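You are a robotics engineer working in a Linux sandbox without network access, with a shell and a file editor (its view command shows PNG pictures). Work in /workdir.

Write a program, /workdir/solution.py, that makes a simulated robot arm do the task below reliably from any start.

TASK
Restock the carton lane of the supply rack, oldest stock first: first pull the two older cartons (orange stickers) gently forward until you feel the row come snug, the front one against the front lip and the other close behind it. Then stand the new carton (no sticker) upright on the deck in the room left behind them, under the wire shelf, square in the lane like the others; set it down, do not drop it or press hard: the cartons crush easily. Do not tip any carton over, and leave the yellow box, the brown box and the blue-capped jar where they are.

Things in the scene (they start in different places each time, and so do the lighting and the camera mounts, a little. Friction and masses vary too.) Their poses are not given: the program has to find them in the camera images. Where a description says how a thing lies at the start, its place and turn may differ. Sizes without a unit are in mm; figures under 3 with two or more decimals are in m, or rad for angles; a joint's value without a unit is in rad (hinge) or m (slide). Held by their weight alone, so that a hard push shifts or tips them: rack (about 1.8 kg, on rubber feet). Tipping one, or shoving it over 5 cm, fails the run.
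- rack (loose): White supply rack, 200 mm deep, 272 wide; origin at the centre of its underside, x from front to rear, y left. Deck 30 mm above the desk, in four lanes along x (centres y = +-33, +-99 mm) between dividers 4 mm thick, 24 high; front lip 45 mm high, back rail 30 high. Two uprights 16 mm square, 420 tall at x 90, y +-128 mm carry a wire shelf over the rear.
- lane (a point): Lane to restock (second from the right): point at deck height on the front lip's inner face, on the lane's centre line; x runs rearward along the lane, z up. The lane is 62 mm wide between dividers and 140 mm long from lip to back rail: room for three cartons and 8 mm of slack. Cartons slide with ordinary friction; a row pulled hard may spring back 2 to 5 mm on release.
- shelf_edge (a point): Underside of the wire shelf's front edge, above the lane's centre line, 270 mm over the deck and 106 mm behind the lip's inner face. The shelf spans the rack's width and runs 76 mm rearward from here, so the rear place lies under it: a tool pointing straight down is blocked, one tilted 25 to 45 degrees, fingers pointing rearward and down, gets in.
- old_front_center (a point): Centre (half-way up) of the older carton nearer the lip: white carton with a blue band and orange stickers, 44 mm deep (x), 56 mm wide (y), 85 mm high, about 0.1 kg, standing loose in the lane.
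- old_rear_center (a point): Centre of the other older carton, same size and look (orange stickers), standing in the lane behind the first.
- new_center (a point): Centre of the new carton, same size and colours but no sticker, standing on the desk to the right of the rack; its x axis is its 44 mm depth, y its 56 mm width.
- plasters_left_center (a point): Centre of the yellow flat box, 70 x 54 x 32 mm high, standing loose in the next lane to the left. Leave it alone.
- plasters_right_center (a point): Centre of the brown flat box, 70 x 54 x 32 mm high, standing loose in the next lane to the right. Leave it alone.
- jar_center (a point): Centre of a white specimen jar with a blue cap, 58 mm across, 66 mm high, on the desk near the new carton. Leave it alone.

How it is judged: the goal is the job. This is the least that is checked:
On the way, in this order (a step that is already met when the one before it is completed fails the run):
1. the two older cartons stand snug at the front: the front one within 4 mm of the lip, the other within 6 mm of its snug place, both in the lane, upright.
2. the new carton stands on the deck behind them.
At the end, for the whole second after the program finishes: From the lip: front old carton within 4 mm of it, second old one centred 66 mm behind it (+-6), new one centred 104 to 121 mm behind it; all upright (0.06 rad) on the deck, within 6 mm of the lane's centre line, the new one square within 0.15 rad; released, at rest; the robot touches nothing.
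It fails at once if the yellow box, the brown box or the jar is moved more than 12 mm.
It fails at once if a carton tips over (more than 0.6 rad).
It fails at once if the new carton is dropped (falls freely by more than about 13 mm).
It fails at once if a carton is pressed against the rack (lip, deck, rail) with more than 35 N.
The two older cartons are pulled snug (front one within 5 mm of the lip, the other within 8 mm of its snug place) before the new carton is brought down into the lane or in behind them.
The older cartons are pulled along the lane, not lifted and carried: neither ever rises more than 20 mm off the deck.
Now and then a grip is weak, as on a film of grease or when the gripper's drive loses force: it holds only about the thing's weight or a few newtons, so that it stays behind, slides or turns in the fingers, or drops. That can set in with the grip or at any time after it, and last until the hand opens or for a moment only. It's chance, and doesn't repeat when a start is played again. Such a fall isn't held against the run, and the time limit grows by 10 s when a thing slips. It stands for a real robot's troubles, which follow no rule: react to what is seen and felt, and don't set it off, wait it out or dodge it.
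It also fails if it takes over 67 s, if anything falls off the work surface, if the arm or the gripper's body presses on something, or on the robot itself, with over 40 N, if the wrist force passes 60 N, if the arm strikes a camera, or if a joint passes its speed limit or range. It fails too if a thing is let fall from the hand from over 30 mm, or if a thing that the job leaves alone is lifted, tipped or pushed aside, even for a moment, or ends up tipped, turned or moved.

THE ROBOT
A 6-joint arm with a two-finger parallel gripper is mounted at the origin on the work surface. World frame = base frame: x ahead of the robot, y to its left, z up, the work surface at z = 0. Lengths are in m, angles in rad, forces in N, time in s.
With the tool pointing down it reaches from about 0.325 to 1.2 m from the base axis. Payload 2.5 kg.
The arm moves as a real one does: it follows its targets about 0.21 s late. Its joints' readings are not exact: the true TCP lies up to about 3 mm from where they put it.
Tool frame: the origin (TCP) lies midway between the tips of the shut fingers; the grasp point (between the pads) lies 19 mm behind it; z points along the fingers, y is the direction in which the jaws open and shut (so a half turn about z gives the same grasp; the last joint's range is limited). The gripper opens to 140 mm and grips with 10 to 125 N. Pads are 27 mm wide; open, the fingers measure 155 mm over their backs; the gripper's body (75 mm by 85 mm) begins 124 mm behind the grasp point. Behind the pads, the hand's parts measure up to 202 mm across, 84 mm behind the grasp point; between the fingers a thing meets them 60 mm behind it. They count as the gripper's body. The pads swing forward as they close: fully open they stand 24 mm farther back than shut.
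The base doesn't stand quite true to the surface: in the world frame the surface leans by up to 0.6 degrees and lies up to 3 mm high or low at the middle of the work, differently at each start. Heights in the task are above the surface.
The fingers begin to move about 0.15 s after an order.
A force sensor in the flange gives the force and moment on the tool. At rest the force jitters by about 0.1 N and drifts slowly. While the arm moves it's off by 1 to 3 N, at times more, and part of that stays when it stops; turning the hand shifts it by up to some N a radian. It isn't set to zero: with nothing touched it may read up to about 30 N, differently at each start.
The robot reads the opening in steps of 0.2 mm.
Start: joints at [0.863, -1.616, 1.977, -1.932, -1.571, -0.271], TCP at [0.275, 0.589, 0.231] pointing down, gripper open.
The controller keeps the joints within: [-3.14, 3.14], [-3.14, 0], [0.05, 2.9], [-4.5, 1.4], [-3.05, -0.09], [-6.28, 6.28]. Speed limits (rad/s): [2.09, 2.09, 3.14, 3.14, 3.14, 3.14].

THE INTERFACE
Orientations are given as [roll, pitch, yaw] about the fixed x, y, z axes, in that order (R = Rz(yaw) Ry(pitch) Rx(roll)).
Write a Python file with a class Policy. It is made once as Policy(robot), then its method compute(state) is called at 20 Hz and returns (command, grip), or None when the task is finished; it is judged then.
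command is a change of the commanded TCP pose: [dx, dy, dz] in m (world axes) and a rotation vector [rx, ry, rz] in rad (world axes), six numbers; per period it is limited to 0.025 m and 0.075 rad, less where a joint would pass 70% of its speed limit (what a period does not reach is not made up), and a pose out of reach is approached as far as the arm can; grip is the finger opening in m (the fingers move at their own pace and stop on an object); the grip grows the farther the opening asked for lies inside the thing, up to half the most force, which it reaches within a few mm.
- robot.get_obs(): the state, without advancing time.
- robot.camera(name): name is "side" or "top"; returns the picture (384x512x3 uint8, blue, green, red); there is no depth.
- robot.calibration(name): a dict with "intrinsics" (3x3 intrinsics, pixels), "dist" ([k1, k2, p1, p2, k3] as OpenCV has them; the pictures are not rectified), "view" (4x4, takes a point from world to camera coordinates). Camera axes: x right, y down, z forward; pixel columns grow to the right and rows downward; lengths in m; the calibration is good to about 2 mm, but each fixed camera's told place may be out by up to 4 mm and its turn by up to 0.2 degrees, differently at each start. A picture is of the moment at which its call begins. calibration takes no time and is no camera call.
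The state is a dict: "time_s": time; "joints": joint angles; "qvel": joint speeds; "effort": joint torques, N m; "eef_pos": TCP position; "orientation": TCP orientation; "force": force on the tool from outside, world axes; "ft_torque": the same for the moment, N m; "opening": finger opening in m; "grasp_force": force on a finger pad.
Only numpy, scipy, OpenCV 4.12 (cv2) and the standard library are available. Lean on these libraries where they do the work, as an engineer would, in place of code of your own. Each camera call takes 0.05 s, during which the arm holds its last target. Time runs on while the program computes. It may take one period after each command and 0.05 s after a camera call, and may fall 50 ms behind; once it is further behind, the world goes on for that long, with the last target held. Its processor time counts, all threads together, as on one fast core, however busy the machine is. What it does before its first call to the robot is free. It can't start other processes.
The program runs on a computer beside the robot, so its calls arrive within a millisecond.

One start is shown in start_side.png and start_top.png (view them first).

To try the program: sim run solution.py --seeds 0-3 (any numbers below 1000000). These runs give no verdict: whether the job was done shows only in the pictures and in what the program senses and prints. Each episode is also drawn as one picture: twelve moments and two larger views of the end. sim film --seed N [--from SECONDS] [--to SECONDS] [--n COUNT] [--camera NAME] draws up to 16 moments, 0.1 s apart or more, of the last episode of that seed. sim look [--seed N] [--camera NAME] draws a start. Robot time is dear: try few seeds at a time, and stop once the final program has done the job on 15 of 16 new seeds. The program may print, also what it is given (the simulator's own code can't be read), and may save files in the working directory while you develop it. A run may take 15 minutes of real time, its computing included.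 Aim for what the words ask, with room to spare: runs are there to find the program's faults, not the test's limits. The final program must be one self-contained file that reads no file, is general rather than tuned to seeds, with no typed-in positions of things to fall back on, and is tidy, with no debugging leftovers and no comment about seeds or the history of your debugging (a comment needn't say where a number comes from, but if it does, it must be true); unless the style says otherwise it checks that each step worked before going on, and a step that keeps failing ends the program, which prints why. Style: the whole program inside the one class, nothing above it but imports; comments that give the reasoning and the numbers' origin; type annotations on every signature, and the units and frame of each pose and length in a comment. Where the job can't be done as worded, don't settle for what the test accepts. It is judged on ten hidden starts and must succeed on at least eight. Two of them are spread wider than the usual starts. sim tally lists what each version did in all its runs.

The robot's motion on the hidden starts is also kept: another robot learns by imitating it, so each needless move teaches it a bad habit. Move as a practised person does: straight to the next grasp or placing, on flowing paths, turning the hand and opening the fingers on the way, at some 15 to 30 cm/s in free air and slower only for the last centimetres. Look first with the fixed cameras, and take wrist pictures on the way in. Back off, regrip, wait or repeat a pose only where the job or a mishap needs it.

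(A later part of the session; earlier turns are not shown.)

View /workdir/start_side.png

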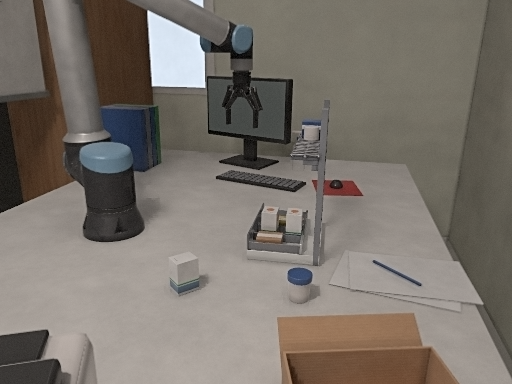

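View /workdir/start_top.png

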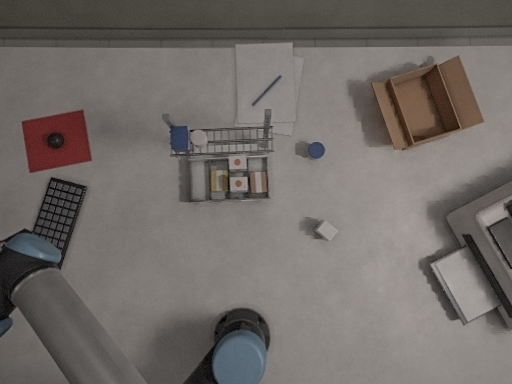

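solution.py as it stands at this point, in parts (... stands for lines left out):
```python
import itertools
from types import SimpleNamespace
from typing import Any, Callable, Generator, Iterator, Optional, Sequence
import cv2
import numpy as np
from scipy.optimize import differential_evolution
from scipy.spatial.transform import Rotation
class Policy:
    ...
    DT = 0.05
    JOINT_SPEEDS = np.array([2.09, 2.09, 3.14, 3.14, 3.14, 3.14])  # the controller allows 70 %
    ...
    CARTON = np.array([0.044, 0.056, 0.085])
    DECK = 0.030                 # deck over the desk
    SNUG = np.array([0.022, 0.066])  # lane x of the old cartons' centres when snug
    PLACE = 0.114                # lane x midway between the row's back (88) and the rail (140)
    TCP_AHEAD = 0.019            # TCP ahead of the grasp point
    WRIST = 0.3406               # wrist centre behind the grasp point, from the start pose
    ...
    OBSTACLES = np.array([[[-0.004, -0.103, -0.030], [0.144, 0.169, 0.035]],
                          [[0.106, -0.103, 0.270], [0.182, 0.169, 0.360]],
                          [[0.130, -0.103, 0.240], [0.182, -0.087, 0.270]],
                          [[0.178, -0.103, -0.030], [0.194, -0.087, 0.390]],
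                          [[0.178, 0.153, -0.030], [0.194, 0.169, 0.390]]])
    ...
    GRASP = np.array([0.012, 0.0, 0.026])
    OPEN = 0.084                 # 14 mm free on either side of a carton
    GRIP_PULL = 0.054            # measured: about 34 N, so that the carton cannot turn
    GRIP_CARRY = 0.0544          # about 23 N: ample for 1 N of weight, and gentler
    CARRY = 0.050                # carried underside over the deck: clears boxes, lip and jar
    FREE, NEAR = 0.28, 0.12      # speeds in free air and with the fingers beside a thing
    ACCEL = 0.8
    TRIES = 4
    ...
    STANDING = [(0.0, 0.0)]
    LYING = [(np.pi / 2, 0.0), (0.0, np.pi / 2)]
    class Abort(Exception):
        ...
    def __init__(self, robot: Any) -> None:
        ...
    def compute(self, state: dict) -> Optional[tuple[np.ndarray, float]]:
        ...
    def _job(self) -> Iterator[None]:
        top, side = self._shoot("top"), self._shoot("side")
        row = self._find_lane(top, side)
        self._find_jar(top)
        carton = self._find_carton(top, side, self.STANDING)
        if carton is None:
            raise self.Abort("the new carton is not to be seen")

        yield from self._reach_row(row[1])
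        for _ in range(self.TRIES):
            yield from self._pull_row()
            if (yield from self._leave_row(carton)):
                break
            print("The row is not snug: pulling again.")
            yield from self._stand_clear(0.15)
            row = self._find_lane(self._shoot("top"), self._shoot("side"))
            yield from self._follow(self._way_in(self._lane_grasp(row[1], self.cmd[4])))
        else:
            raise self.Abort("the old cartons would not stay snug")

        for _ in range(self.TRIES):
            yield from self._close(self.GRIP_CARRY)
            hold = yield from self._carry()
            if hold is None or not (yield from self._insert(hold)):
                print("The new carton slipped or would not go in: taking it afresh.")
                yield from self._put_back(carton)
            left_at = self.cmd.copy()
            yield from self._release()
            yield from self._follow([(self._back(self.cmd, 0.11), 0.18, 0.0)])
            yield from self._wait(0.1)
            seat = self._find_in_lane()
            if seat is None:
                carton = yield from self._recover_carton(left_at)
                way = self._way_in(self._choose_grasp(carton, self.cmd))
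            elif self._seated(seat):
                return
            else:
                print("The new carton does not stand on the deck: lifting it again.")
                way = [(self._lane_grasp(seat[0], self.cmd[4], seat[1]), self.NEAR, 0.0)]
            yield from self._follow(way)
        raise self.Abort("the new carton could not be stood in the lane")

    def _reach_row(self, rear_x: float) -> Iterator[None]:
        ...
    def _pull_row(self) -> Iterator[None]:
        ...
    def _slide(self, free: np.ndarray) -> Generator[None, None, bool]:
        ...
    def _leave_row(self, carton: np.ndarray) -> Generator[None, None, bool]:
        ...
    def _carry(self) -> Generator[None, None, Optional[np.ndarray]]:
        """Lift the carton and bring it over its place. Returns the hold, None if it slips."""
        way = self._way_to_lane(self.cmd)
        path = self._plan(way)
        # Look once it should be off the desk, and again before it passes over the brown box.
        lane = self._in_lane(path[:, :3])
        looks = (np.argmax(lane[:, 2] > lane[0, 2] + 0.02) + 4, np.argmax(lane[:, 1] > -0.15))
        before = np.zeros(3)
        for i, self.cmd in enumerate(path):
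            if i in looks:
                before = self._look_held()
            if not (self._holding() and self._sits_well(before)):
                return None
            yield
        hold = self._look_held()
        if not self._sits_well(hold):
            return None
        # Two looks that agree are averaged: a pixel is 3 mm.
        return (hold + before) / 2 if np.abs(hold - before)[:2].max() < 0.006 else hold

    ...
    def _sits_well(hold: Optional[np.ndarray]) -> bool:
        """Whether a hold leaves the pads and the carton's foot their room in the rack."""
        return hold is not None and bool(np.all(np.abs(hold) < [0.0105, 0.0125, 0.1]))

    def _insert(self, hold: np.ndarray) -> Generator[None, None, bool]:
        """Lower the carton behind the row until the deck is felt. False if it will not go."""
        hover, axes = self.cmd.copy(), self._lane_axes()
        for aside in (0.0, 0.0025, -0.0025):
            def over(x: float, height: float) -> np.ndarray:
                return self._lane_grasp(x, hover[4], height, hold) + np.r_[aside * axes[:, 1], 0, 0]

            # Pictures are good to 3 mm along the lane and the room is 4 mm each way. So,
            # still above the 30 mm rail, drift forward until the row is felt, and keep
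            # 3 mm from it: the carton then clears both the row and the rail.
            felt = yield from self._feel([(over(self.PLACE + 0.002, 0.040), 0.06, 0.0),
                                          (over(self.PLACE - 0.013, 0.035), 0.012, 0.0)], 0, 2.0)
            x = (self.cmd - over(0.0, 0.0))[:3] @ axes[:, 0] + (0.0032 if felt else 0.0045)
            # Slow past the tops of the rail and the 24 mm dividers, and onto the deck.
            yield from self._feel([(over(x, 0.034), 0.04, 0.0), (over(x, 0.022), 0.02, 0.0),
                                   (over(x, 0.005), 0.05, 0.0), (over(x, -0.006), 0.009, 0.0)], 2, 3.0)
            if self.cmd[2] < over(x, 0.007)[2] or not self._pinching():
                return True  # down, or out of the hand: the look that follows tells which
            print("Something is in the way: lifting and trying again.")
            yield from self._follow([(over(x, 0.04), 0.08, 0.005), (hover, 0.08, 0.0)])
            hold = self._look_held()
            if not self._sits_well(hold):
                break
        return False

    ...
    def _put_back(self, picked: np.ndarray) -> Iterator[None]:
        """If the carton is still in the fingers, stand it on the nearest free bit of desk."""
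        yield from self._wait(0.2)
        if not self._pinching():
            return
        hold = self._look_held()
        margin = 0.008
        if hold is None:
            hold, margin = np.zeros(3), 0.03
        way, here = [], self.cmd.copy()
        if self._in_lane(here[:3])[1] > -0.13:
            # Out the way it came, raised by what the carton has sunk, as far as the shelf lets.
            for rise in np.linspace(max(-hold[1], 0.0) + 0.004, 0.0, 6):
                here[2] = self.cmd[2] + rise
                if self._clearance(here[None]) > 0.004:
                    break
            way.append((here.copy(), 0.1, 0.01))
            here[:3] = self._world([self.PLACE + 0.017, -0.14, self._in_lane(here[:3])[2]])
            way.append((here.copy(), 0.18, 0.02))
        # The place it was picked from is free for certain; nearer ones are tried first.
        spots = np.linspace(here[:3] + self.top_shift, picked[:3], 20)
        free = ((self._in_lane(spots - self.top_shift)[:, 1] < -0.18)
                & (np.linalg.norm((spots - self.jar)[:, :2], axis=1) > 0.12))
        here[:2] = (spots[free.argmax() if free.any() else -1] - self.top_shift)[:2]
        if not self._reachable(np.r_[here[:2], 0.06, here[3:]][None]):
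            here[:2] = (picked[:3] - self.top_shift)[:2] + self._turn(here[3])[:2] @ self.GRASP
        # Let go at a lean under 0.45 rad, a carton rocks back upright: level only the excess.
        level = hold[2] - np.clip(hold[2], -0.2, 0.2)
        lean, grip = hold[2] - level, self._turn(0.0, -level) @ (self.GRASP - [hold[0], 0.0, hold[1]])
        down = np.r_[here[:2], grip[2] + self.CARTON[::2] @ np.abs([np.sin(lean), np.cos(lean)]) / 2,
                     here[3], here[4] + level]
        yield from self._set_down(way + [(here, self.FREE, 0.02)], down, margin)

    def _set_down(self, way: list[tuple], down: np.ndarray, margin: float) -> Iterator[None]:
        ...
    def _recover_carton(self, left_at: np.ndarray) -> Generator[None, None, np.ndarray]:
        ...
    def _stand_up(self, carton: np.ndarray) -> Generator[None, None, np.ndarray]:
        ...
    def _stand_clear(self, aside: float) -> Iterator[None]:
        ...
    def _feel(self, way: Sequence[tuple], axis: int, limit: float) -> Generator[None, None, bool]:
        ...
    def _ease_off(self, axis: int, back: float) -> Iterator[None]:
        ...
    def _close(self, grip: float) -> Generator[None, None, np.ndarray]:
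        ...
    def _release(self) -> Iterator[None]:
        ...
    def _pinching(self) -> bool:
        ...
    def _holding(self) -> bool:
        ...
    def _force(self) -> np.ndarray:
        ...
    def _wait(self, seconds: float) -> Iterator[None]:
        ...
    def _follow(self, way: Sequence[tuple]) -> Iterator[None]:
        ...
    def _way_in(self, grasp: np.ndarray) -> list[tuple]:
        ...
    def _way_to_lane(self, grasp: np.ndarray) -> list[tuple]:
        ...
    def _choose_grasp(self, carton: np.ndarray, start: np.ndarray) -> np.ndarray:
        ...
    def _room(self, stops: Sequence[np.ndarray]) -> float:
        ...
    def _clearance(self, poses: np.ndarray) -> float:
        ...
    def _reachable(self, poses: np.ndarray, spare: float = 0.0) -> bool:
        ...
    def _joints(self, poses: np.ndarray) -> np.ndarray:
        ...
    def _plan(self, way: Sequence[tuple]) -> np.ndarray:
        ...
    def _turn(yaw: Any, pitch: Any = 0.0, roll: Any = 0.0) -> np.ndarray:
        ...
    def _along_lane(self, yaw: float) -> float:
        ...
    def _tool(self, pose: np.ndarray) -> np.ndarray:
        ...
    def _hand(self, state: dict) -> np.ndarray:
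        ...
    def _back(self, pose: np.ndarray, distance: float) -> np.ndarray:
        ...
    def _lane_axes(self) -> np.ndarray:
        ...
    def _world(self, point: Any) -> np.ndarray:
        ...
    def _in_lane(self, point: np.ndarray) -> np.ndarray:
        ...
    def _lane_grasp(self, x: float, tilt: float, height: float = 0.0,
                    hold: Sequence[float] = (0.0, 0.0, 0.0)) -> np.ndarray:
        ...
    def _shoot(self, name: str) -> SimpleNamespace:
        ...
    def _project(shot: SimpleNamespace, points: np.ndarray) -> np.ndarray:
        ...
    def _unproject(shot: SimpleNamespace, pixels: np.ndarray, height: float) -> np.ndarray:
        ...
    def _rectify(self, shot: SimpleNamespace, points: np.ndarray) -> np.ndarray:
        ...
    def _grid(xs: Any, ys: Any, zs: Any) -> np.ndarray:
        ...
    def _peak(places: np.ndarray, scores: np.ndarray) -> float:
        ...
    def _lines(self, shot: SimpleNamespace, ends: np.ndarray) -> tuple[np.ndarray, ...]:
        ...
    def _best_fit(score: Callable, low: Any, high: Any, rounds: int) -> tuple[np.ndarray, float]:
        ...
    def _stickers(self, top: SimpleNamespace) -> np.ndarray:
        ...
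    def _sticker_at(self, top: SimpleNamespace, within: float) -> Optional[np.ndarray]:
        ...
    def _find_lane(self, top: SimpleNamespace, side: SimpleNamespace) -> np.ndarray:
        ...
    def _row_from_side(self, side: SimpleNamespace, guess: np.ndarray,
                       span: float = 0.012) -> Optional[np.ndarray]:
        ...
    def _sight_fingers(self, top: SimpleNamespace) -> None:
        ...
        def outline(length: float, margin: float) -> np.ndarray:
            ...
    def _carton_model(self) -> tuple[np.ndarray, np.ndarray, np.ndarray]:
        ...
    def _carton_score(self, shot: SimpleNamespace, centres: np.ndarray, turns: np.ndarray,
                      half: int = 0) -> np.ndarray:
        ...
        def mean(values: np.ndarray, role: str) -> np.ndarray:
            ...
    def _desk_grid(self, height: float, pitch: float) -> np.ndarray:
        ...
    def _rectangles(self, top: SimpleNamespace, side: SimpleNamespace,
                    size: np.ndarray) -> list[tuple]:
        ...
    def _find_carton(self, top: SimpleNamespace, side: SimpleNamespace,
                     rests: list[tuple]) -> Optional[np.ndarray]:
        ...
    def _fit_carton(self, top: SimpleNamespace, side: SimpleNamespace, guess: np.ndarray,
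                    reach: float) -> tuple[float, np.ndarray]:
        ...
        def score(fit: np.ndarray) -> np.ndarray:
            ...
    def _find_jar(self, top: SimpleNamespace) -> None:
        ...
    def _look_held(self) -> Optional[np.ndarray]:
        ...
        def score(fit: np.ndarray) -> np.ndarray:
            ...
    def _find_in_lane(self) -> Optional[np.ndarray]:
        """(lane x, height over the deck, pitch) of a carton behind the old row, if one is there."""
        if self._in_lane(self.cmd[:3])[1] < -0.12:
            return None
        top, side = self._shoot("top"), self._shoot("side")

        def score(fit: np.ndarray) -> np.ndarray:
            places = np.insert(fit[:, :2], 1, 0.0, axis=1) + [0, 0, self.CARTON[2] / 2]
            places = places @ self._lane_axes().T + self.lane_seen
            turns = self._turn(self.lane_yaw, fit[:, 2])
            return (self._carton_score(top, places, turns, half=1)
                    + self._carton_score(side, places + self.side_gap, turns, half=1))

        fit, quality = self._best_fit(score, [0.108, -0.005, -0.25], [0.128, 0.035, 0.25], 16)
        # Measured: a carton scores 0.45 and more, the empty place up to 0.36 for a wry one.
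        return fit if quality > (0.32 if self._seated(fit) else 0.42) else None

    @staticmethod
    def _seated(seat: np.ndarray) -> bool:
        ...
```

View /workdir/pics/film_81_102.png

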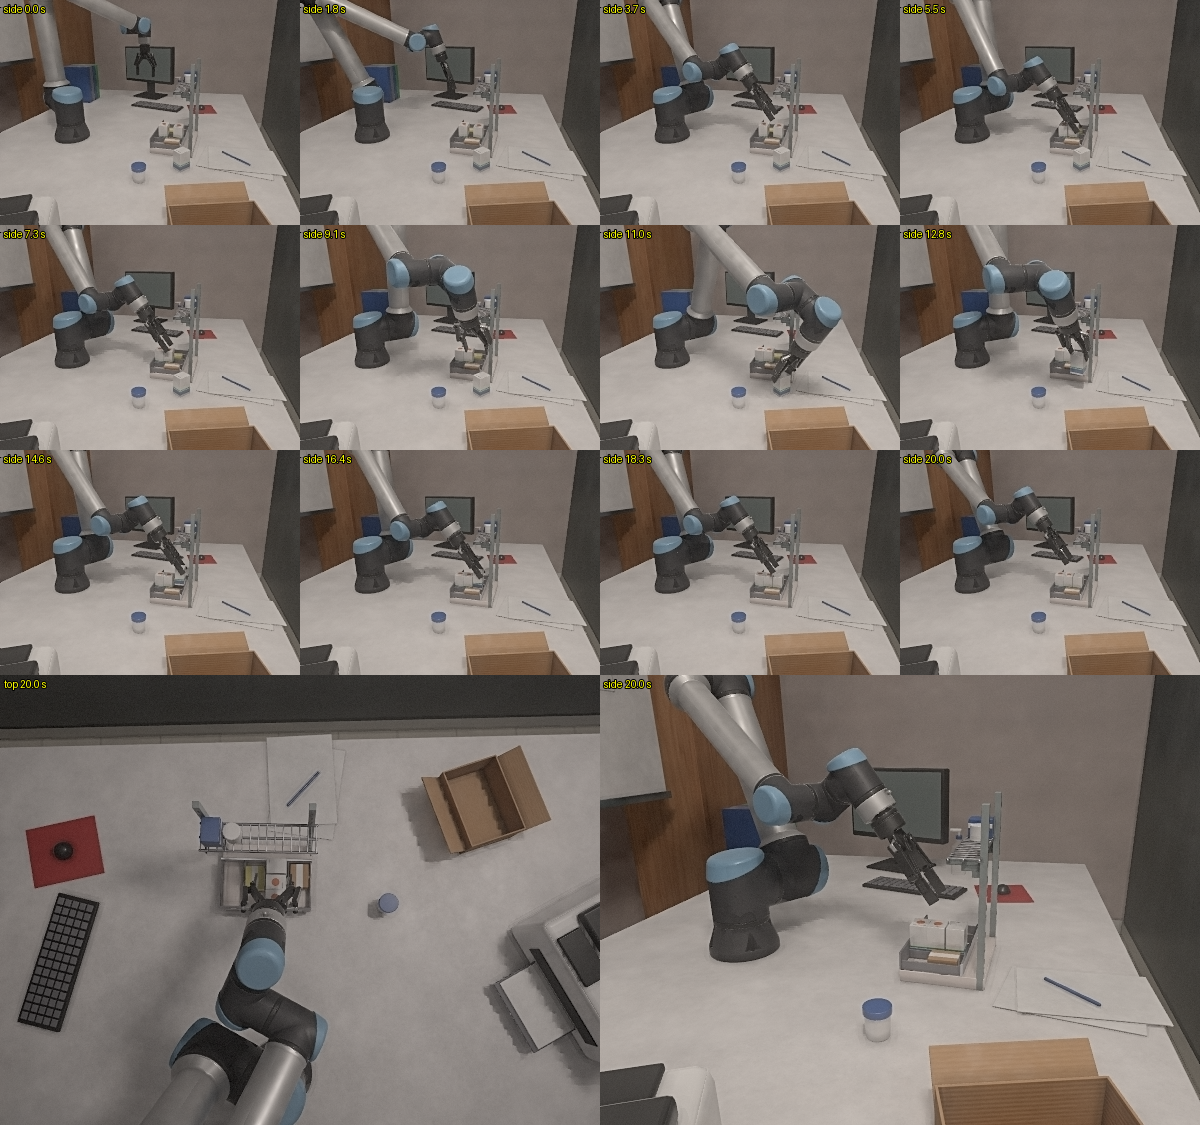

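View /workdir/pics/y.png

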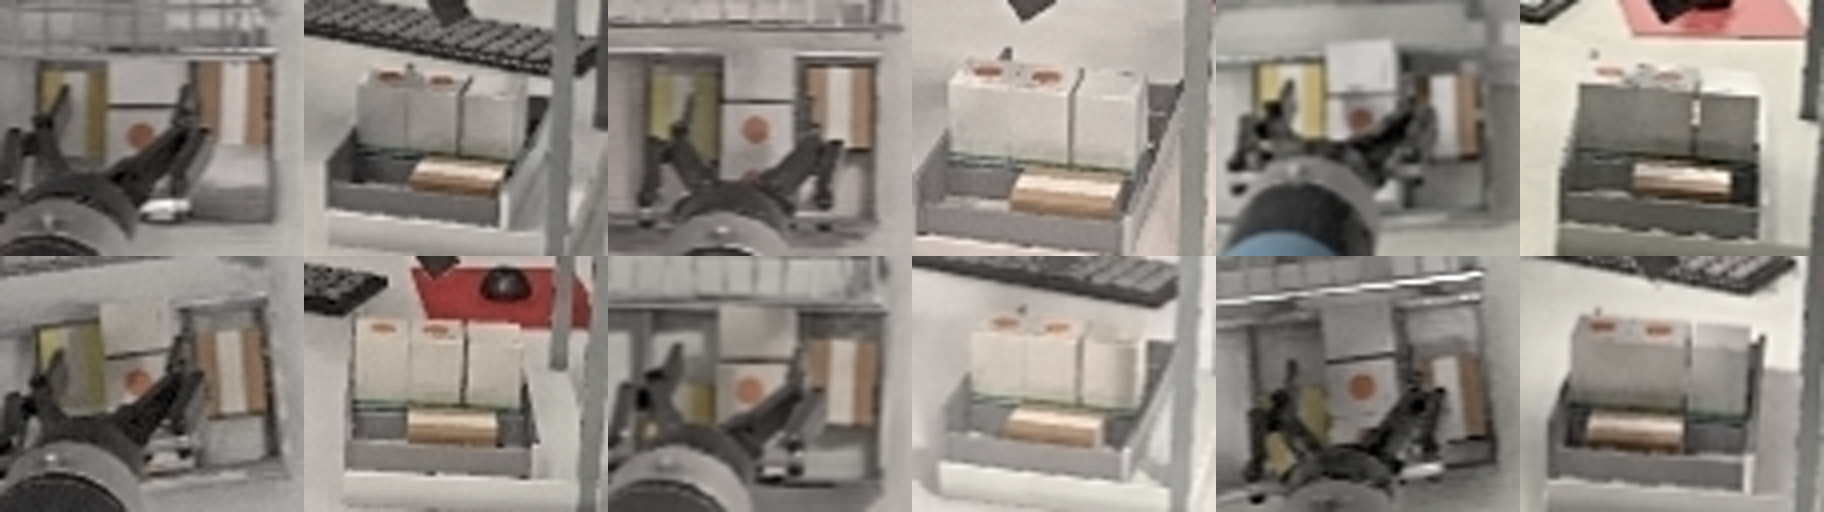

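```bash
cd /workdir; cat > e8.py <<'E'
exec(open('ed.py').read())
cut("        way = self._way_to_lane(self.cmd)\n","        hold = self._look_held()\n        if not self._sits_well(hold):\n            return None",'''        path = self._plan(self._way_to_lane(self.cmd))
        # Look once it is up (the arm is 4 periods late), and before it passes over the brown box.
        lane = self._in_lane(path[:, :3])
        up = np.argmax(lane[:, 2] > lane[:, 2].max() - 0.02) + 4
        entry = max(np.argmax(lane[:, 1] > -0.15), up)
        looks = (up, entry) if entry > up + 5 else (entry,)
        before = np.zeros(3)
        for i, self.cmd in enumerate(path):
            seen = self._look_held() if i in looks else None
            if seen is not None:  # a carton that is only hidden is carried on
                before = seen
            if not (self._holding() and self._sits_well(before)):
                return None
            yield
''')
rep("bool(np.all(np.abs(hold) < [0.0105, 0.0125, 0.1]))","abs(hold[0]) < 0.0105 and hold[1] > -0.0125 and abs(hold[2]) < 0.1")
rep("""            for rise in np.linspace(max(-hold[1], 0.0) + 0.004, 0.0, 6):
                here[2] = self.cmd[2] + rise
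""","""            for rise in np.linspace(max(-hold[1], 0.0) + 0.004, 0.0, 6):
                here[2] = self._lane_grasp(self.PLACE, here[4], self.CARRY + rise)[2]
""")
cut("        fit, quality = self._best_fit(score, [0.108",None,'''        fits = self._grid(np.arange(0.108, 0.121, 0.001), np.arange(-0.004, 0.0041, 0.001), 0.0)
        quality = score(fits.reshape(-1, 3)).max()
        wry, better = self._best_fit(score, [0.108, -0.005, -0.25], [0.128, 0.035, 0.25], 16)
        # Measured: a carton scores 0.45 and more, the empty place 0.36 at most.
        if better > max(quality + 0.08, 0.42):
            return wry
        return np.array([self.PLACE, 0.0, 0.0]) if quality > 0.33 else None
''')
rep("elif self._seated(seat):","elif abs(seat[1]) < 0.007 and abs(seat[2]) < 0.12:  # the pictures' scatter")
save()
E
python3 e8.py; python3 off3.py | grep y= ; awk 'length>100{print FILENAME": "FNR": "length}' solution.py; cat solution.py
```

```text
0486 16.5 y=-0.19 [ 111.448    7.134 -172.62 ] 0.23 
0486 24.3 y=-0.00 [112.971  -2.222  -0.182] 0.64 LAST
2144 16.7 y=-0.00 [117.167  -3.161 -34.406] 0.58 LAST
2198 12.2 y=-0.16 [ 117.528    4.99  -248.783] 0.31 
2198 14.4 y=0.15 [ 108.165    2.052 -201.547] 0.25 
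2198 24.0 y=-0.00 [112.432  -1.439  29.738] 0.62 LAST
2618 22.0 y=0.00 [115.681   0.202 -32.027] 0.52 LAST
2629 15.6 y=-0.00 [112.535  -2.133  24.281] 0.68 LAST
2765 12.4 y=-0.21 [126.865  18.194 241.734] 0.28 
2765 14.7 y=0.15 [127.387  16.569 240.738] 0.29 LAST
3040 16.2 y=-0.00 [110.187  -3.483  56.17 ] 0.59 LAST
3057 16.7 y=-0.00 [112.999  -1.976  25.52 ] 0.63 LAST
3541 15.9 y=0.00 [ 116.888    1.524 -112.935] 0.60 LAST
4740 17.1 y=-0.00 [113.104   1.144  35.483] 0.69 LAST
5860 11.6 y=-0.14 [112.183  -4.828 176.13 ] 0.36 
5860 19.6 y=-0.00 [112.414  -1.646  13.425] 0.78 LAST
6804 18.6 y=-0.00 [113.883  -4.856   8.399] 0.64 LAST
6899 12.7 y=-0.36 [110.023   7.194 -62.868] 0.37 
6899 15.4 y=0.03 [108.078   0.987  37.88 ] 0.32 
6899 25.4 y=-0.38 [109.62    7.346 -41.851] 0.29 
6899 28.0 y=0.03 [ 108.319   10.057 -248.871] 0.29 
6899 39.2 y=-0.19 [ 113.353   -0.297 -247.359] 0.23 
6899 47.0 y=0.00 [113.758  -4.222 -17.299] 0.61 LAST
7246 16.6 y=-0.00 [115.134  -0.714  -1.391] 0.60 LAST
7329 15.3 y=-0.00 [114.594   1.872  -0.387] 0.61 LAST
8012 17.6 y=0.00 [109.817  -0.089 -13.918] 0.47 LAST
9535 16.1 y=-0.00 [116.318  -1.921 -37.758] 0.54 LAST
solution.py: 265: 102
solution.py: 282: 103
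solution.py: 322: 102
solution.py: 323: 101
solution.py: 345: 105
solution.py: 388: 104
solution.py: 503: 103
solution.py: 532: 109
solution.py: 705: 104
solution.py: 799: 106
solution.py: 828: 101
solution.py: 949: 101
import itertools
from types import SimpleNamespace
from typing import Any, Callable, Generator, Iterator, Optional, Sequence

import cv2
import numpy as np
from scipy.optimize import differential_evolution
from scipy.spatial.transform import Rotation


class Policy:
    """Restock the carton lane: pull the old row snug, then stand the new carton behind it.

    Units are m, rad, N and s throughout. Frames:
      world   the robot's base frame, as its joints report it.
      lane    origin on the lip's inner face at deck height, x rearward, y left, z up.
      carton  origin at its centre, x its depth, y its width, z its height.
    Each camera sees the world shifted by some mm, more than the lane's 3 to 4 mm of
    play, so both shifts are measured: the top camera sees world + top_shift, and the
    side camera sees that + side_gap.

    A hand pose is [x, y, z, yaw, tilt]: the grasp point (world), the heading of the
    fingers and their lean from straight down. The jaws always shut horizontally.
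    A carton pose is [x, y, z, yaw, pitch, roll] of its centre, as the top camera sees it.
    A hold is [forward, up, pitch]: how far the gripped carton is from the intended grip.
    """

    DT = 0.05
    JOINT_SPEEDS = np.array([2.09, 2.09, 3.14, 3.14, 3.14, 3.14])  # the controller allows 70 %

    # Sizes from the task description.
    CARTON = np.array([0.044, 0.056, 0.085])
    DECK = 0.030                 # deck over the desk
    SNUG = np.array([0.022, 0.066])  # lane x of the old cartons' centres when snug
    PLACE = 0.114                # lane x midway between the row's back (88) and the rail (140)
    TCP_AHEAD = 0.019            # TCP ahead of the grasp point
    WRIST = 0.3406               # wrist centre behind the grasp point, from the start pose
    # The rack's tray, shelf with its goods, bracket and uprights: [low, high] corner, lane.
    OBSTACLES = np.array([[[-0.004, -0.103, -0.030], [0.144, 0.169, 0.035]],
                          [[0.106, -0.103, 0.270], [0.182, 0.169, 0.360]],
                          [[0.130, -0.103, 0.240], [0.182, -0.087, 0.270]],
                          [[0.178, -0.103, -0.030], [0.194, -0.087, 0.390]],
                          [[0.178, 0.153, -0.030], [0.194, 0.169, 0.390]]])

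    # Grasp point in the carton frame. High, so that the fingertips pass 13 mm over the
    # flat boxes; rearward, so that the tilted pads keep 6 mm from the carton in front.
    GRASP = np.array([0.012, 0.0, 0.026])
    OPEN = 0.084                 # 14 mm free on either side of a carton
    GRIP_PULL = 0.054            # measured: about 34 N, so that the carton cannot turn
    GRIP_CARRY = 0.0544          # about 23 N: ample for 1 N of weight, and gentler
    CARRY = 0.050                # carried underside over the deck: clears boxes, lip and jar
    FREE, NEAR = 0.28, 0.12      # speeds in free air and with the fingers beside a thing
    ACCEL = 0.8
    TRIES = 4
    # (pitch, roll) in which a carton can rest: upright, or on its broad or narrow side.
    STANDING = [(0.0, 0.0)]
    LYING = [(np.pi / 2, 0.0), (0.0, np.pi / 2)]

    class Abort(Exception):
        """A step failed for good; the message says why."""

    def __init__(self, robot: Any) -> None:
        cv2.setNumThreads(1)
        self.lines, self.faces, self.roles = self._carton_model()
        self.robot = robot
        self.calib = {name: robot.calibration(name) for name in ("top", "side")}
        self.state = robot.get_obs()
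        self.cmd = self._hand(self.state)    # hand pose commanded
        self.sent = self.cmd.copy()
        self.grip = self.OPEN
        self.top_shift = np.zeros(3)         # world axes
        self.side_gap = np.zeros(3)          # world axes
        self.lane_seen = np.zeros(3)         # lane origin as the top camera sees it
        self.lane_yaw = 0.0
        self.jar = np.full(3, np.inf)        # centre of its cap as the top camera sees it
        self.steps = self._job()

    def compute(self, state: dict) -> Optional[tuple[np.ndarray, float]]:
        """Advance the job by one period and send the change of the commanded pose."""
        self.state = state
        try:
            next(self.steps)
        except StopIteration:
            return None
        except self.Abort as reason:
            print(f"Stopped: {reason}")
            return None
        # The controller drops what exceeds its limits, so send no more and owe the rest.
        step = self.cmd - self.sent
        turns = np.abs(np.diff(self._joints(np.array([self.sent, self.cmd])), axis=0)[0])
        step /= max(1.0, np.linalg.norm(step[:3]) / 0.022, np.linalg.norm(step[3:]) / 0.072,
                    (turns / (0.64 * self.JOINT_SPEEDS * self.DT)).max())
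        old, new = self._tool(self.sent), self._tool(self.sent + step)
        self.sent = self.sent + step
        move = step[:3] + self.TCP_AHEAD * (new[:, 2] - old[:, 2])
        return np.r_[move, Rotation.from_matrix(new @ old.T).as_rotvec()], float(self.grip)

    # ------------------------------------------------------------------ the job

    def _job(self) -> Iterator[None]:
        top, side = self._shoot("top"), self._shoot("side")
        row = self._find_lane(top, side)
        self._find_jar(top)
        carton = self._find_carton(top, side, self.STANDING)
        if carton is None:
            raise self.Abort("the new carton is not to be seen")

        yield from self._reach_row(row[1])
        for _ in range(self.TRIES):
            yield from self._pull_row()
            if (yield from self._leave_row(carton)):
                break
            print("The row is not snug: pulling again.")
            yield from self._stand_clear(0.15)
            row = self._find_lane(self._shoot("top"), self._shoot("side"))
            yield from self._follow(self._way_in(self._lane_grasp(row[1], self.cmd[4])))
        else:
            raise self.Abort("the old cartons would not stay snug")

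        for _ in range(self.TRIES):
            yield from self._close(self.GRIP_CARRY)
            hold = yield from self._carry()
            if hold is None or not (yield from self._insert(hold)):
                print("The new carton slipped or would not go in: taking it afresh.")
                yield from self._put_back(carton)
            left_at = self.cmd.copy()
            yield from self._release()
            yield from self._follow([(self._back(self.cmd, 0.11), 0.18, 0.0)])
            yield from self._wait(0.1)
            seat = self._find_in_lane()
            if seat is None:
                carton = yield from self._recover_carton(left_at)
                way = self._way_in(self._choose_grasp(carton, self.cmd))
            elif abs(seat[1]) < 0.007 and abs(seat[2]) < 0.12:  # the pictures' scatter
                return
            else:
                print("The new carton does not stand on the deck: lifting it again.")
                way = [(self._lane_grasp(seat[0], self.cmd[4], seat[1]), self.NEAR, 0.0)]
            yield from self._follow(way)
        raise self.Abort("the new carton could not be stood in the lane")

    def _reach_row(self, rear_x: float) -> Iterator[None]:
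        """Sweep from the start to the rear old carton (lane x), sighting the hand on the way."""
        for tilt in np.radians([35, 32, 29, 26]):
            pulled = self._lane_grasp(self.SNUG[1] - 0.008, tilt)
            if self._room([pulled, self._back(pulled, 0.11)]) > 0.0:
                break
        grasp = self._lane_grasp(rear_x, tilt)
        # Passing the rack's front left corner, the fingertips show against bare desk.
        for x in np.arange(-0.05, 0.05, 0.01):
            sight = np.r_[self._world([x, 0.24, 0.17]), grasp[3:]]
            if self._reachable(np.linspace(sight, self._back(grasp, 0.11), 8)):
                break
        path = self._plan([(sight, self.FREE, 0.10), (self._back(grasp, 0.11), self.FREE, 0.05),
                           (grasp, self.NEAR, 0.0)])
        moment = np.linalg.norm(path[:, :3] - sight[:3], axis=1).argmin() + 4  # the arm's lag
        for i, pose in enumerate(path):
            if i == moment:
                self._sight_fingers(self._shoot("top"))
            self.cmd = pose - np.r_[self.top_shift, 0, 0] * np.clip((i - moment) / 8, 0, 1)
            yield

    def _pull_row(self) -> Iterator[None]:
        """Grip the rear carton and slide it, and the one in front, until the lip is felt."""
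        for _ in range(self.TRIES):
            free = yield from self._close(self.GRIP_PULL)
            snug = yield from self._slide(free)
            yield from self._release()
            if snug:
                return
            yield from self._wait(0.3)  # a leaning carton rocks back
            sticker = self._sticker_at(self._shoot("top"), 0.05)
            # A weak grip gives way before the lip is felt, even with the row home.
            if sticker is None or sticker[0] < self.SNUG[1] + 0.001:
                return
            print("The old carton slipped or jammed: gripping it again.")
            yield from self._follow([(self._lane_grasp(sticker[0], self.cmd[4]), 0.08, 0.0)])
        raise self.Abort("the old carton keeps slipping")

    def _slide(self, free: np.ndarray) -> Generator[None, None, bool]:
        """One pull. True once the row is felt snug, False if the carton slips or jams first.

        free is the wrist force (lane axes) with nothing touched.
        """
        if not self._holding():
            return False
        shot = self._shoot("top")
        sticker, hand = self._sticker_at(shot, 0.015), self._in_lane(shot.hand[:3])
        if sticker is None:
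            sticker = hand - self.GRASP
        # The gripped carton is centred between the pads, which fixes the sideways shift.
        self.top_shift += self._lane_axes()[:, 1] * (sticker[1] - hand[1])
        lead = hand[0] - sticker[0]
        goal = self._in_lane(self.cmd[:3]) + [0, 0, 0.0005]  # undo the pads' closing swing
        forces = []
        for i in itertools.count(1):
            forces.append(self._force())
            to_go = goal[0] - lead - self.SNUG[1]
            miss = self._in_lane(self._hand(self.state)[:3])[0] - lead - self.SNUG[1]
            # The lip adds 8 N per mm. The first 0.3 s say nothing: the strain of gripping
            # relaxes and sliding friction sets in, some 4 N together.
            rise = forces[-1][0] - np.median(np.array(forces[-8:][:4])[:, 0])
            if (i > 8 and miss < 0.007 and rise > 3.5) or forces[-1][0] > forces[0][0] + 13.0:
                yield from self._ease_off(0, 0.0006)
                return miss < 0.007
            if miss < -0.006 or not self._holding():
                return False
            if to_go > 0.004 and i % 6 == 0:
                shot = self._shoot("top")
                sticker = self._sticker_at(shot, 0.03)
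                hand = self._in_lane(shot.hand[:3])
                if sticker is not None and abs(hand[0] - sticker[0] - lead) > 0.004:
                    return False
            # At 10 mm/s the arm's lag overruns the contact by about a millimetre only.
            goal[0] -= self.DT * np.clip(6.0 * (to_go - 0.003), 0.010, min(0.02 * i, 0.06))
            goal[1] -= np.clip(goal[1], -0.0005, 0.0005)
            goal[2] += 2e-5 * max(forces[-1][2] - free[2] - 2.0, 0.0)  # ride, do not press
            self.cmd[:3] = self._world(goal)
            yield

    def _leave_row(self, carton: np.ndarray) -> Generator[None, None, bool]:
        """Withdraw and go on to the new carton, unless the row is seen not to be snug."""
        out = (self._back(self.cmd, 0.11), 0.2, 0.04)
        grasp = self._choose_grasp(carton, out[0])
        # With the jar close by, a finger goes midway between it and the carton.
        between = np.linalg.norm((carton[:3] - self.jar)[:2]) - 0.029 - self.CARTON[1] / 2 - 0.0075
        self.grip = np.clip(self.CARTON[1] + between, 0.072, self.OPEN)
        checked = False
        for self.cmd in self._plan([out, *self._way_in(grasp)]):
            # From this height on the near finger no longer hides the stickers.
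            if not checked and self._in_lane(self._hand(self.state)[:3])[2] > 0.135:
                checked = True
                row = self._row_from_side(self._shoot("side"), self.SNUG)
                if row is None or np.any(row - self.SNUG > [0.005, 0.006]):
                    return False
                self.side_gap += self._lane_axes()[:, 0] * (row - self.SNUG).mean()
            yield
        return True

    def _carry(self) -> Generator[None, None, Optional[np.ndarray]]:
        """Lift the carton and bring it over its place. Returns the hold, None if it slips."""
        path = self._plan(self._way_to_lane(self.cmd))
        # Look once it is up (the arm is 4 periods late), and before it passes over the brown box.
        lane = self._in_lane(path[:, :3])
        up = np.argmax(lane[:, 2] > lane[:, 2].max() - 0.02) + 4
        entry = max(np.argmax(lane[:, 1] > -0.15), up)
        looks = (up, entry) if entry > up + 5 else (entry,)
        before = np.zeros(3)
        for i, self.cmd in enumerate(path):
            seen = self._look_held() if i in looks else None
            if seen is not None:  # a carton that is only hidden is carried on
                before = seen
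< truncated lines 292-824 >
...n a white face.
            spot = (cv2.GaussianBlur(orange, (0, 0), sigmaX=2, sigmaY=5)
                    - cv2.GaussianBlur(orange, (0, 0), sigmaX=5, sigmaY=10))[15:-15, 7:-7]
            i, j = np.unravel_index(spot.argmax(), spot.shape)
            if spot[i, j] < 0.005:  # measured: 0.012 and more
                return None
            row.append(self._peak(grid[15:-15, 0, 0], spot[:, j]))
            heights.append(self._peak(grid[0, 7:-7, 2], spot[i]) - self.CARTON[2])
        # The rack's upright edges: both posts' corners, and the lip's end counted twice.
        edges = ([(x, -0.103, z, 0.1) for x in (0.178, 0.194) for z in (0.01, 0.11, 0.28)]
                 + [(x, 0.153, z, 0.08) for x in (0.178, 0.194) for z in (0.08, 0.32)]
                 + [(-0.004, -0.103, z, 0.035) for z in (-0.03, 0.005)] * 2)
        ends = np.array([[(x, y, z), (x, y, z + tall)] for x, y, z, tall in edges])
        slides = np.arange(-span, span, 0.0005)
        contrast = self._lines(side, ends @ axes.T + origin + slides[:, None, None, None] * axes[:, 0])[0]
        slide = self._peak(slides, contrast.mean(1))
        self.side_gap = self.side_gap + axes @ [slide, 0.0, np.mean(heights)]
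        return np.array(row) - slide

    def _sight_fingers(self, top: SimpleNamespace) -> None:
        """Measure top_shift by matching the dark fingertips with where the joints put them."""
        pitch, half = 0.0005, 200
        tool, gap = self._tool(top.hand), self.state["opening"] / 2
        # The pads hang on 100 mm links, which draws them back 24 mm when fully open.
        tip = self.TCP_AHEAD - 0.1 + np.sqrt(0.1**2 - (gap - 0.005)**2)
        steps = np.arange(-half, half + 1) * pitch
        patch = self._rectify(top, top.hand[:3] + self._grid(steps, steps, 0.0)).mean(2)

        def outline(length: float, margin: float) -> np.ndarray:
            mask = np.zeros_like(patch)
            for sign in (-1, 1):
                box = self._grid([-0.0135 - margin, 0.0135 + margin],
                                 sign * np.array([gap - margin, gap + 0.0075 + margin]),
                                 [tip - length, tip + margin]).reshape(-1, 3) @ tool.T
                flat = self._unproject(top, self._project(top, box + top.hand[:3]), top.hand[2])
                cells = np.rint((flat - top.hand[:3])[:, 1::-1] / pitch + half).astype(np.int32)
                cv2.fillConvexPoly(mask, cv2.convexHull(cells), 1.0)
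            return mask

        window = outline(0.012, 0.007)
        pads = cv2.GaussianBlur(outline(0.065, 0.0), (0, 0), 4)
        pads = (pads - np.average(pads, weights=window)) * window
        reach = 28  # cells: the cameras' and joints' errors add up to 14 mm at most
        match = cv2.matchTemplate(-patch, np.float32(pads[reach:-reach, reach:-reach]), cv2.TM_CCORR)
        match /= np.abs(pads).sum()
        best = np.array(np.unravel_index(match.argmax(), match.shape)) - reach
        if match.max() > 0.05 and np.abs(best).max() < reach:
            self.top_shift = np.r_[best * pitch, 0.0]
        else:
            print("The fingertips were not made out: centring by feel.")

    # ------------------------------------------------------------------ finding the carton

    def _carton_model(self) -> tuple[np.ndarray, np.ndarray, np.ndarray]:
        """Lines on a carton (carton frame), the faces each lies on, and what each should show.

        The blue band's limits, 8.5 and 24 mm over the underside, were measured in pictures.
        """
        half, eye = self.CARTON / 2, np.eye(3)
        lines = []
        for i, sign in itertools.product((0, 1), (-1, 1)):
            face, run = sign * eye[i], half[1 - i] * eye[1 - i]
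            for z, role, other in ((0.0, "edge", -eye[2]), (0.085, "edge", eye[2]),
                                   (0.0085, "edge", face), (0.024, "edge", face),
                                   (0.016, "blue", face), (0.038, "white", face),
                                   (0.065, "white", face)):
                middle = face * half + (z - half[2]) * eye[2]
                reach = run * (1.0 if role == "edge" else 0.85)
                lines.append(([middle - reach, middle + reach], [face, other], role))
        for sx, sy, sz in itertools.product((-1, 1), repeat=3):
            lines.append(([half * [sx, sy, 0], half * [sx, sy, sz]],
                          [sx * eye[0], sy * eye[1]], "edge"))
        for sy, sz in itertools.product((-1, 1), repeat=2):
            lines.append(([half * [-0.8, -0.8 * sy, sz], half * [0.8, 0.8 * sy, sz]],
                          [sz * eye[2]] * 2, "white"))
        ends, faces, roles = zip(*lines)
        return np.array(ends), np.array(faces), np.array(roles)

    def _carton_score(self, shot: SimpleNamespace, centres: np.ndarray, turns: np.ndarray,
                      half: int = 0) -> np.ndarray:
        """How well cartons at these seen poses explain a picture: edges, band, plain faces.

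        Only the lower (half = -1) or upper (+1) half counts if the other one is hidden.
        """
        sight = np.einsum("nij,ni->nj", turns, shot.eye - centres)
        sight /= np.linalg.norm(sight, axis=1, keepdims=True)
        facing = (self.faces @ sight.T).max(1).T
        outer = np.any(self.faces[:, 0] != self.faces[:, 1], axis=1)
        visible = np.clip(np.where(outer, facing / 0.12, (facing - 0.2) / 0.4), 0, 1)
        use = visible.any(0) & np.all(half * self.lines[:, :, 2] >= 0, axis=1)
        ends = (turns @ self.lines[use].reshape(-1, 3).T).swapaxes(1, 2) + centres[:, None]
        contrast, colour, length = self._lines(shot, ends.reshape(len(centres), -1, 2, 3))
        blue = colour[..., 0] - colour[..., 2]
        weight = visible[:, use] * length
        bare = blue > -0.45  # lines behind brown cardboard have no vote, a few are excused

        def mean(values: np.ndarray, role: str) -> np.ndarray:
            share = weight * (self.roles[use] == role)
            total = np.maximum((share * bare).sum(1), 0.8 * share.sum(1))
            return (values * share * bare).sum(1) / (total + 2.0)

        band = np.clip(mean(blue - mean(blue, "white")[:, None], "blue"), 0, 0.3)
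        tint = np.maximum(np.abs(mean(blue, "white")) - 0.2, 0)
        return mean(contrast, "edge") - mean(contrast, "white") + 0.5 * (band - tint)

    def _desk_grid(self, height: float, pitch: float) -> np.ndarray:
        """Seen world points, square to the lane, at a height over the desk right of the rack."""
        return self._grid(np.arange(-0.32, 0.40, pitch), np.arange(-0.76, -0.11, pitch),
                          height - self.DECK) @ self._lane_axes().T + self.lane_seen

    def _rectangles(self, top: SimpleNamespace, side: SimpleNamespace,
                    size: np.ndarray) -> list[tuple]:
        """Likely places right of the rack for the top of a box: (seen centre, yaw, score)."""
        pitch = 0.003
        grid = self._desk_grid(size[2], pitch)
        patch = self._rectify(top, grid)
        grey = patch.mean(2)
        slope = np.gradient(grey)
        yaws = np.arange(18) * np.pi / 18
        scores = np.zeros((len(yaws), *grey.shape), np.float32)
        for k, yaw in enumerate(yaws):
            normal = np.array([np.cos(yaw), np.sin(yaw)])
            run = normal * [-1, 1] * 0.42 * size[:2].mean() / pitch
            line = cv2.line(np.zeros((31, 31), np.uint8),
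                            np.rint((15 + run) * 16).astype(int),
                            np.rint((15 - run) * 16).astype(int), 255, 1, cv2.LINE_AA, 4)
            edge = cv2.filter2D(np.float32(slope[0] * normal[0] + slope[1] * normal[1]), -1,
                                np.float32(line / line.sum()))
            edge = np.sqrt(np.minimum(np.abs(edge), 0.075))
            # Such edges bound the depth of a box at this yaw and the width of one across it.
            for axis, sign in itertools.product((0, 1), (-1, 1)):
                dx, dy = sign * normal * size[axis] / 2 / pitch
                scores[k - 9 * axis] += cv2.warpAffine(
                    edge, np.float32([[1, 0, dy], [0, 1, dx]]), grey.shape[::-1]) / 4
        # A place ranks higher if the side camera sees blue about it, at the band's height.
        low = self._rectify(side, self._desk_grid(0.016, pitch) + self.side_gap)
        blue = cv2.GaussianBlur(low[..., 0] - low[..., 2], (0, 0), 2)
        band = cv2.dilate(np.clip(blue - np.median(blue), 0, 0.12), np.ones((11, 25), np.uint8))
        # Not on brown cardboard, not on the jar, and not under the arm by the base.
        best = (scores.max(0) * (cv2.blur(patch[..., 2] - patch[..., 0], (15, 15)) < 0.25)
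                * (np.linalg.norm((grid - self.jar)[..., :2], axis=-1) > 0.045)
                * (np.linalg.norm(grid[..., :2], axis=-1) > 0.33))
        peaks = np.argwhere((best == cv2.dilate(best, np.ones((3, 3), np.uint8))) & (best > 0))
        peaks = peaks[np.argsort(-(best + band)[tuple(peaks.T)])[:40]]
        return [(grid[i, j] - [0, 0, size[2] / 2], yaws[scores[:, i, j].argmax()] + self.lane_yaw,
                 best[i, j]) for i, j in peaks]

    def _find_carton(self, top: SimpleNamespace, side: SimpleNamespace,
                     rests: list[tuple]) -> Optional[np.ndarray]:
        """The pose of the new carton on the desk, resting in one of the given ways.

        White on a pale desk, it is faint from above: the top camera proposes places,
        the side camera picks one, and the pose is fitted to both.
        """
        nudges = self._grid(np.arange(-2, 3) * 0.003, 0.0, np.arange(-3, 4) * 0.003).reshape(-1, 3)
        fits = []
        for rest in rests:
            # Depth and width are easily confused standing, top and foot lying.
            other = np.array([0, np.pi if any(rest) else np.pi / 2])
            votes = []
            size = np.abs(self._turn(0.0, *rest)) @ self.CARTON
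            for centre, yaw, strength in self._rectangles(top, side, size):
                turns = self._turn(np.repeat(yaw + other, len(nudges)), *rest)
                places = centre + self.side_gap + np.tile(nudges, (2, 1))
                votes.append((self._carton_score(side, places, turns).max() + strength, centre, yaw))
            fits += [self._fit_carton(top, side, np.r_[centre, yaw + turn, rest], 0.008)
                     for _, centre, yaw in sorted(votes, key=lambda vote: -vote[0])[:2]
                     for turn in other]
        if not fits:
            return None
        # The best fit may have ended at the edge of its search: centre one more on it.
        fits.append(self._fit_carton(top, side, max(fits, key=lambda fit: fit[0])[1], 0.008))
        quality, pose = max(fits, key=lambda fit: fit[0])
        return pose if quality > 0.38 else None  # a carton in plain view scores 0.5 to 0.8

    def _fit_carton(self, top: SimpleNamespace, side: SimpleNamespace, guess: np.ndarray,
                    reach: float) -> tuple[float, np.ndarray]:
        """(score, pose) of the carton on the desk within reach of a guessed pose."""
        def score(fit: np.ndarray) -> np.ndarray:
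            """Rows of x, y, yaw and the side camera's leftover shift in x and z."""
            places = np.c_[fit[:, :2], np.full(len(fit), guess[2])]
            turns = self._turn(fit[:, 2], *guess[4:])
            shift = self.side_gap + np.insert(fit[:, 3:], 1, 0.0, axis=1)
            return (self._carton_score(top, places, turns)
                    + self._carton_score(side, places + shift, turns))

        start, span = np.r_[guess[:2], guess[3], 0, 0], np.array([reach, reach, 0.3, 0.006, 0.009])
        fit, quality = self._best_fit(score, start - span, start + span, 10 + round(1000 * reach))
        # The cameras are about equally good in x: meet half-way.
        return quality, np.r_[fit[0] + fit[3] / 2, fit[1], guess[2], fit[2], guess[4:]]

    def _find_jar(self, top: SimpleNamespace) -> None:
        """Note where the jar is: the bluest cap-sized patch on the desk right of the rack."""
        grid = self._desk_grid(0.066, 0.004)
        patch = self._rectify(top, grid)
        blue = cv2.GaussianBlur(patch[..., 0] - patch[..., 2], (0, 0), 5)
        blue[:, -8:] = 0.0  # the goods on the shelf overhang this strip in the picture
        if blue.max() > np.median(blue) + 0.05:
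            self.jar = grid[np.unravel_index(blue.argmax(), blue.shape)]

    def _look_held(self) -> Optional[np.ndarray]:
        """The hold, from the side camera; None if no carton shows in or just under the hand."""
        side = self._shoot("side")
        heading = self._turn(side.hand[3])
        origin = side.hand[:3] + self.top_shift + self.side_gap - heading @ self.GRASP
        # Only shifts across the line of sight can be seen, so those are what is fitted.
        across = np.cross(origin - side.eye, [0, 0, 1])
        axes = np.array([across / np.linalg.norm(across), [0, 0, 1]])

        def score(fit: np.ndarray) -> np.ndarray:
            return self._carton_score(side, origin + fit[:, :2] @ axes,
                                      self._turn(side.hand[3], fit[:, 2]), half=-1)

        # Pitch is measured to 0.06 rad only: upright is assumed unless a lean fits far better.
        fit = np.zeros(3)
        for steps in (np.arange(-12, 13, 2) * 0.001, np.arange(-2, 3) * 0.0007):
            fits = fit + self._grid(steps, steps, 0.0).reshape(-1, 3)
            scores = score(fits)
            fit, quality = fits[scores.argmax()], scores.max()
        if quality < 0.34 or np.abs(fit).max() > 0.009:
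            slid, better = self._best_fit(score, [-0.025, -0.04, -0.6], [0.025, 0.012, 0.6], 30)
            if better > quality + 0.06:
                fit, quality = slid, better
        return fit * [axes[0] @ heading[:, 0], 1, 1] if quality > 0.2 else None

    def _find_in_lane(self) -> Optional[np.ndarray]:
        """(lane x, height over the deck, pitch) of a carton behind the old row, if one is there."""
        if self._in_lane(self.cmd[:3])[1] < -0.12:
            return None
        top, side = self._shoot("top"), self._shoot("side")

        def score(fit: np.ndarray) -> np.ndarray:
            places = np.insert(fit[:, :2], 1, 0.0, axis=1) + [0, 0, self.CARTON[2] / 2]
            places = places @ self._lane_axes().T + self.lane_seen
            turns = self._turn(self.lane_yaw, fit[:, 2])
            return (self._carton_score(top, places, turns, half=1)
                    + self._carton_score(side, places + self.side_gap, turns, half=1))

        fits = self._grid(np.arange(0.108, 0.121, 0.001), np.arange(-0.004, 0.0041, 0.001), 0.0)
        quality = score(fits.reshape(-1, 3)).max()
        wry, better = self._best_fit(score, [0.108, -0.005, -0.25], [0.128, 0.035, 0.25], 16)
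        # Measured: a carton scores 0.45 and more, the empty place 0.36 at most.
        if better > max(quality + 0.08, 0.42):
            return wry
        return np.array([self.PLACE, 0.0, 0.0]) if quality > 0.33 else None
```

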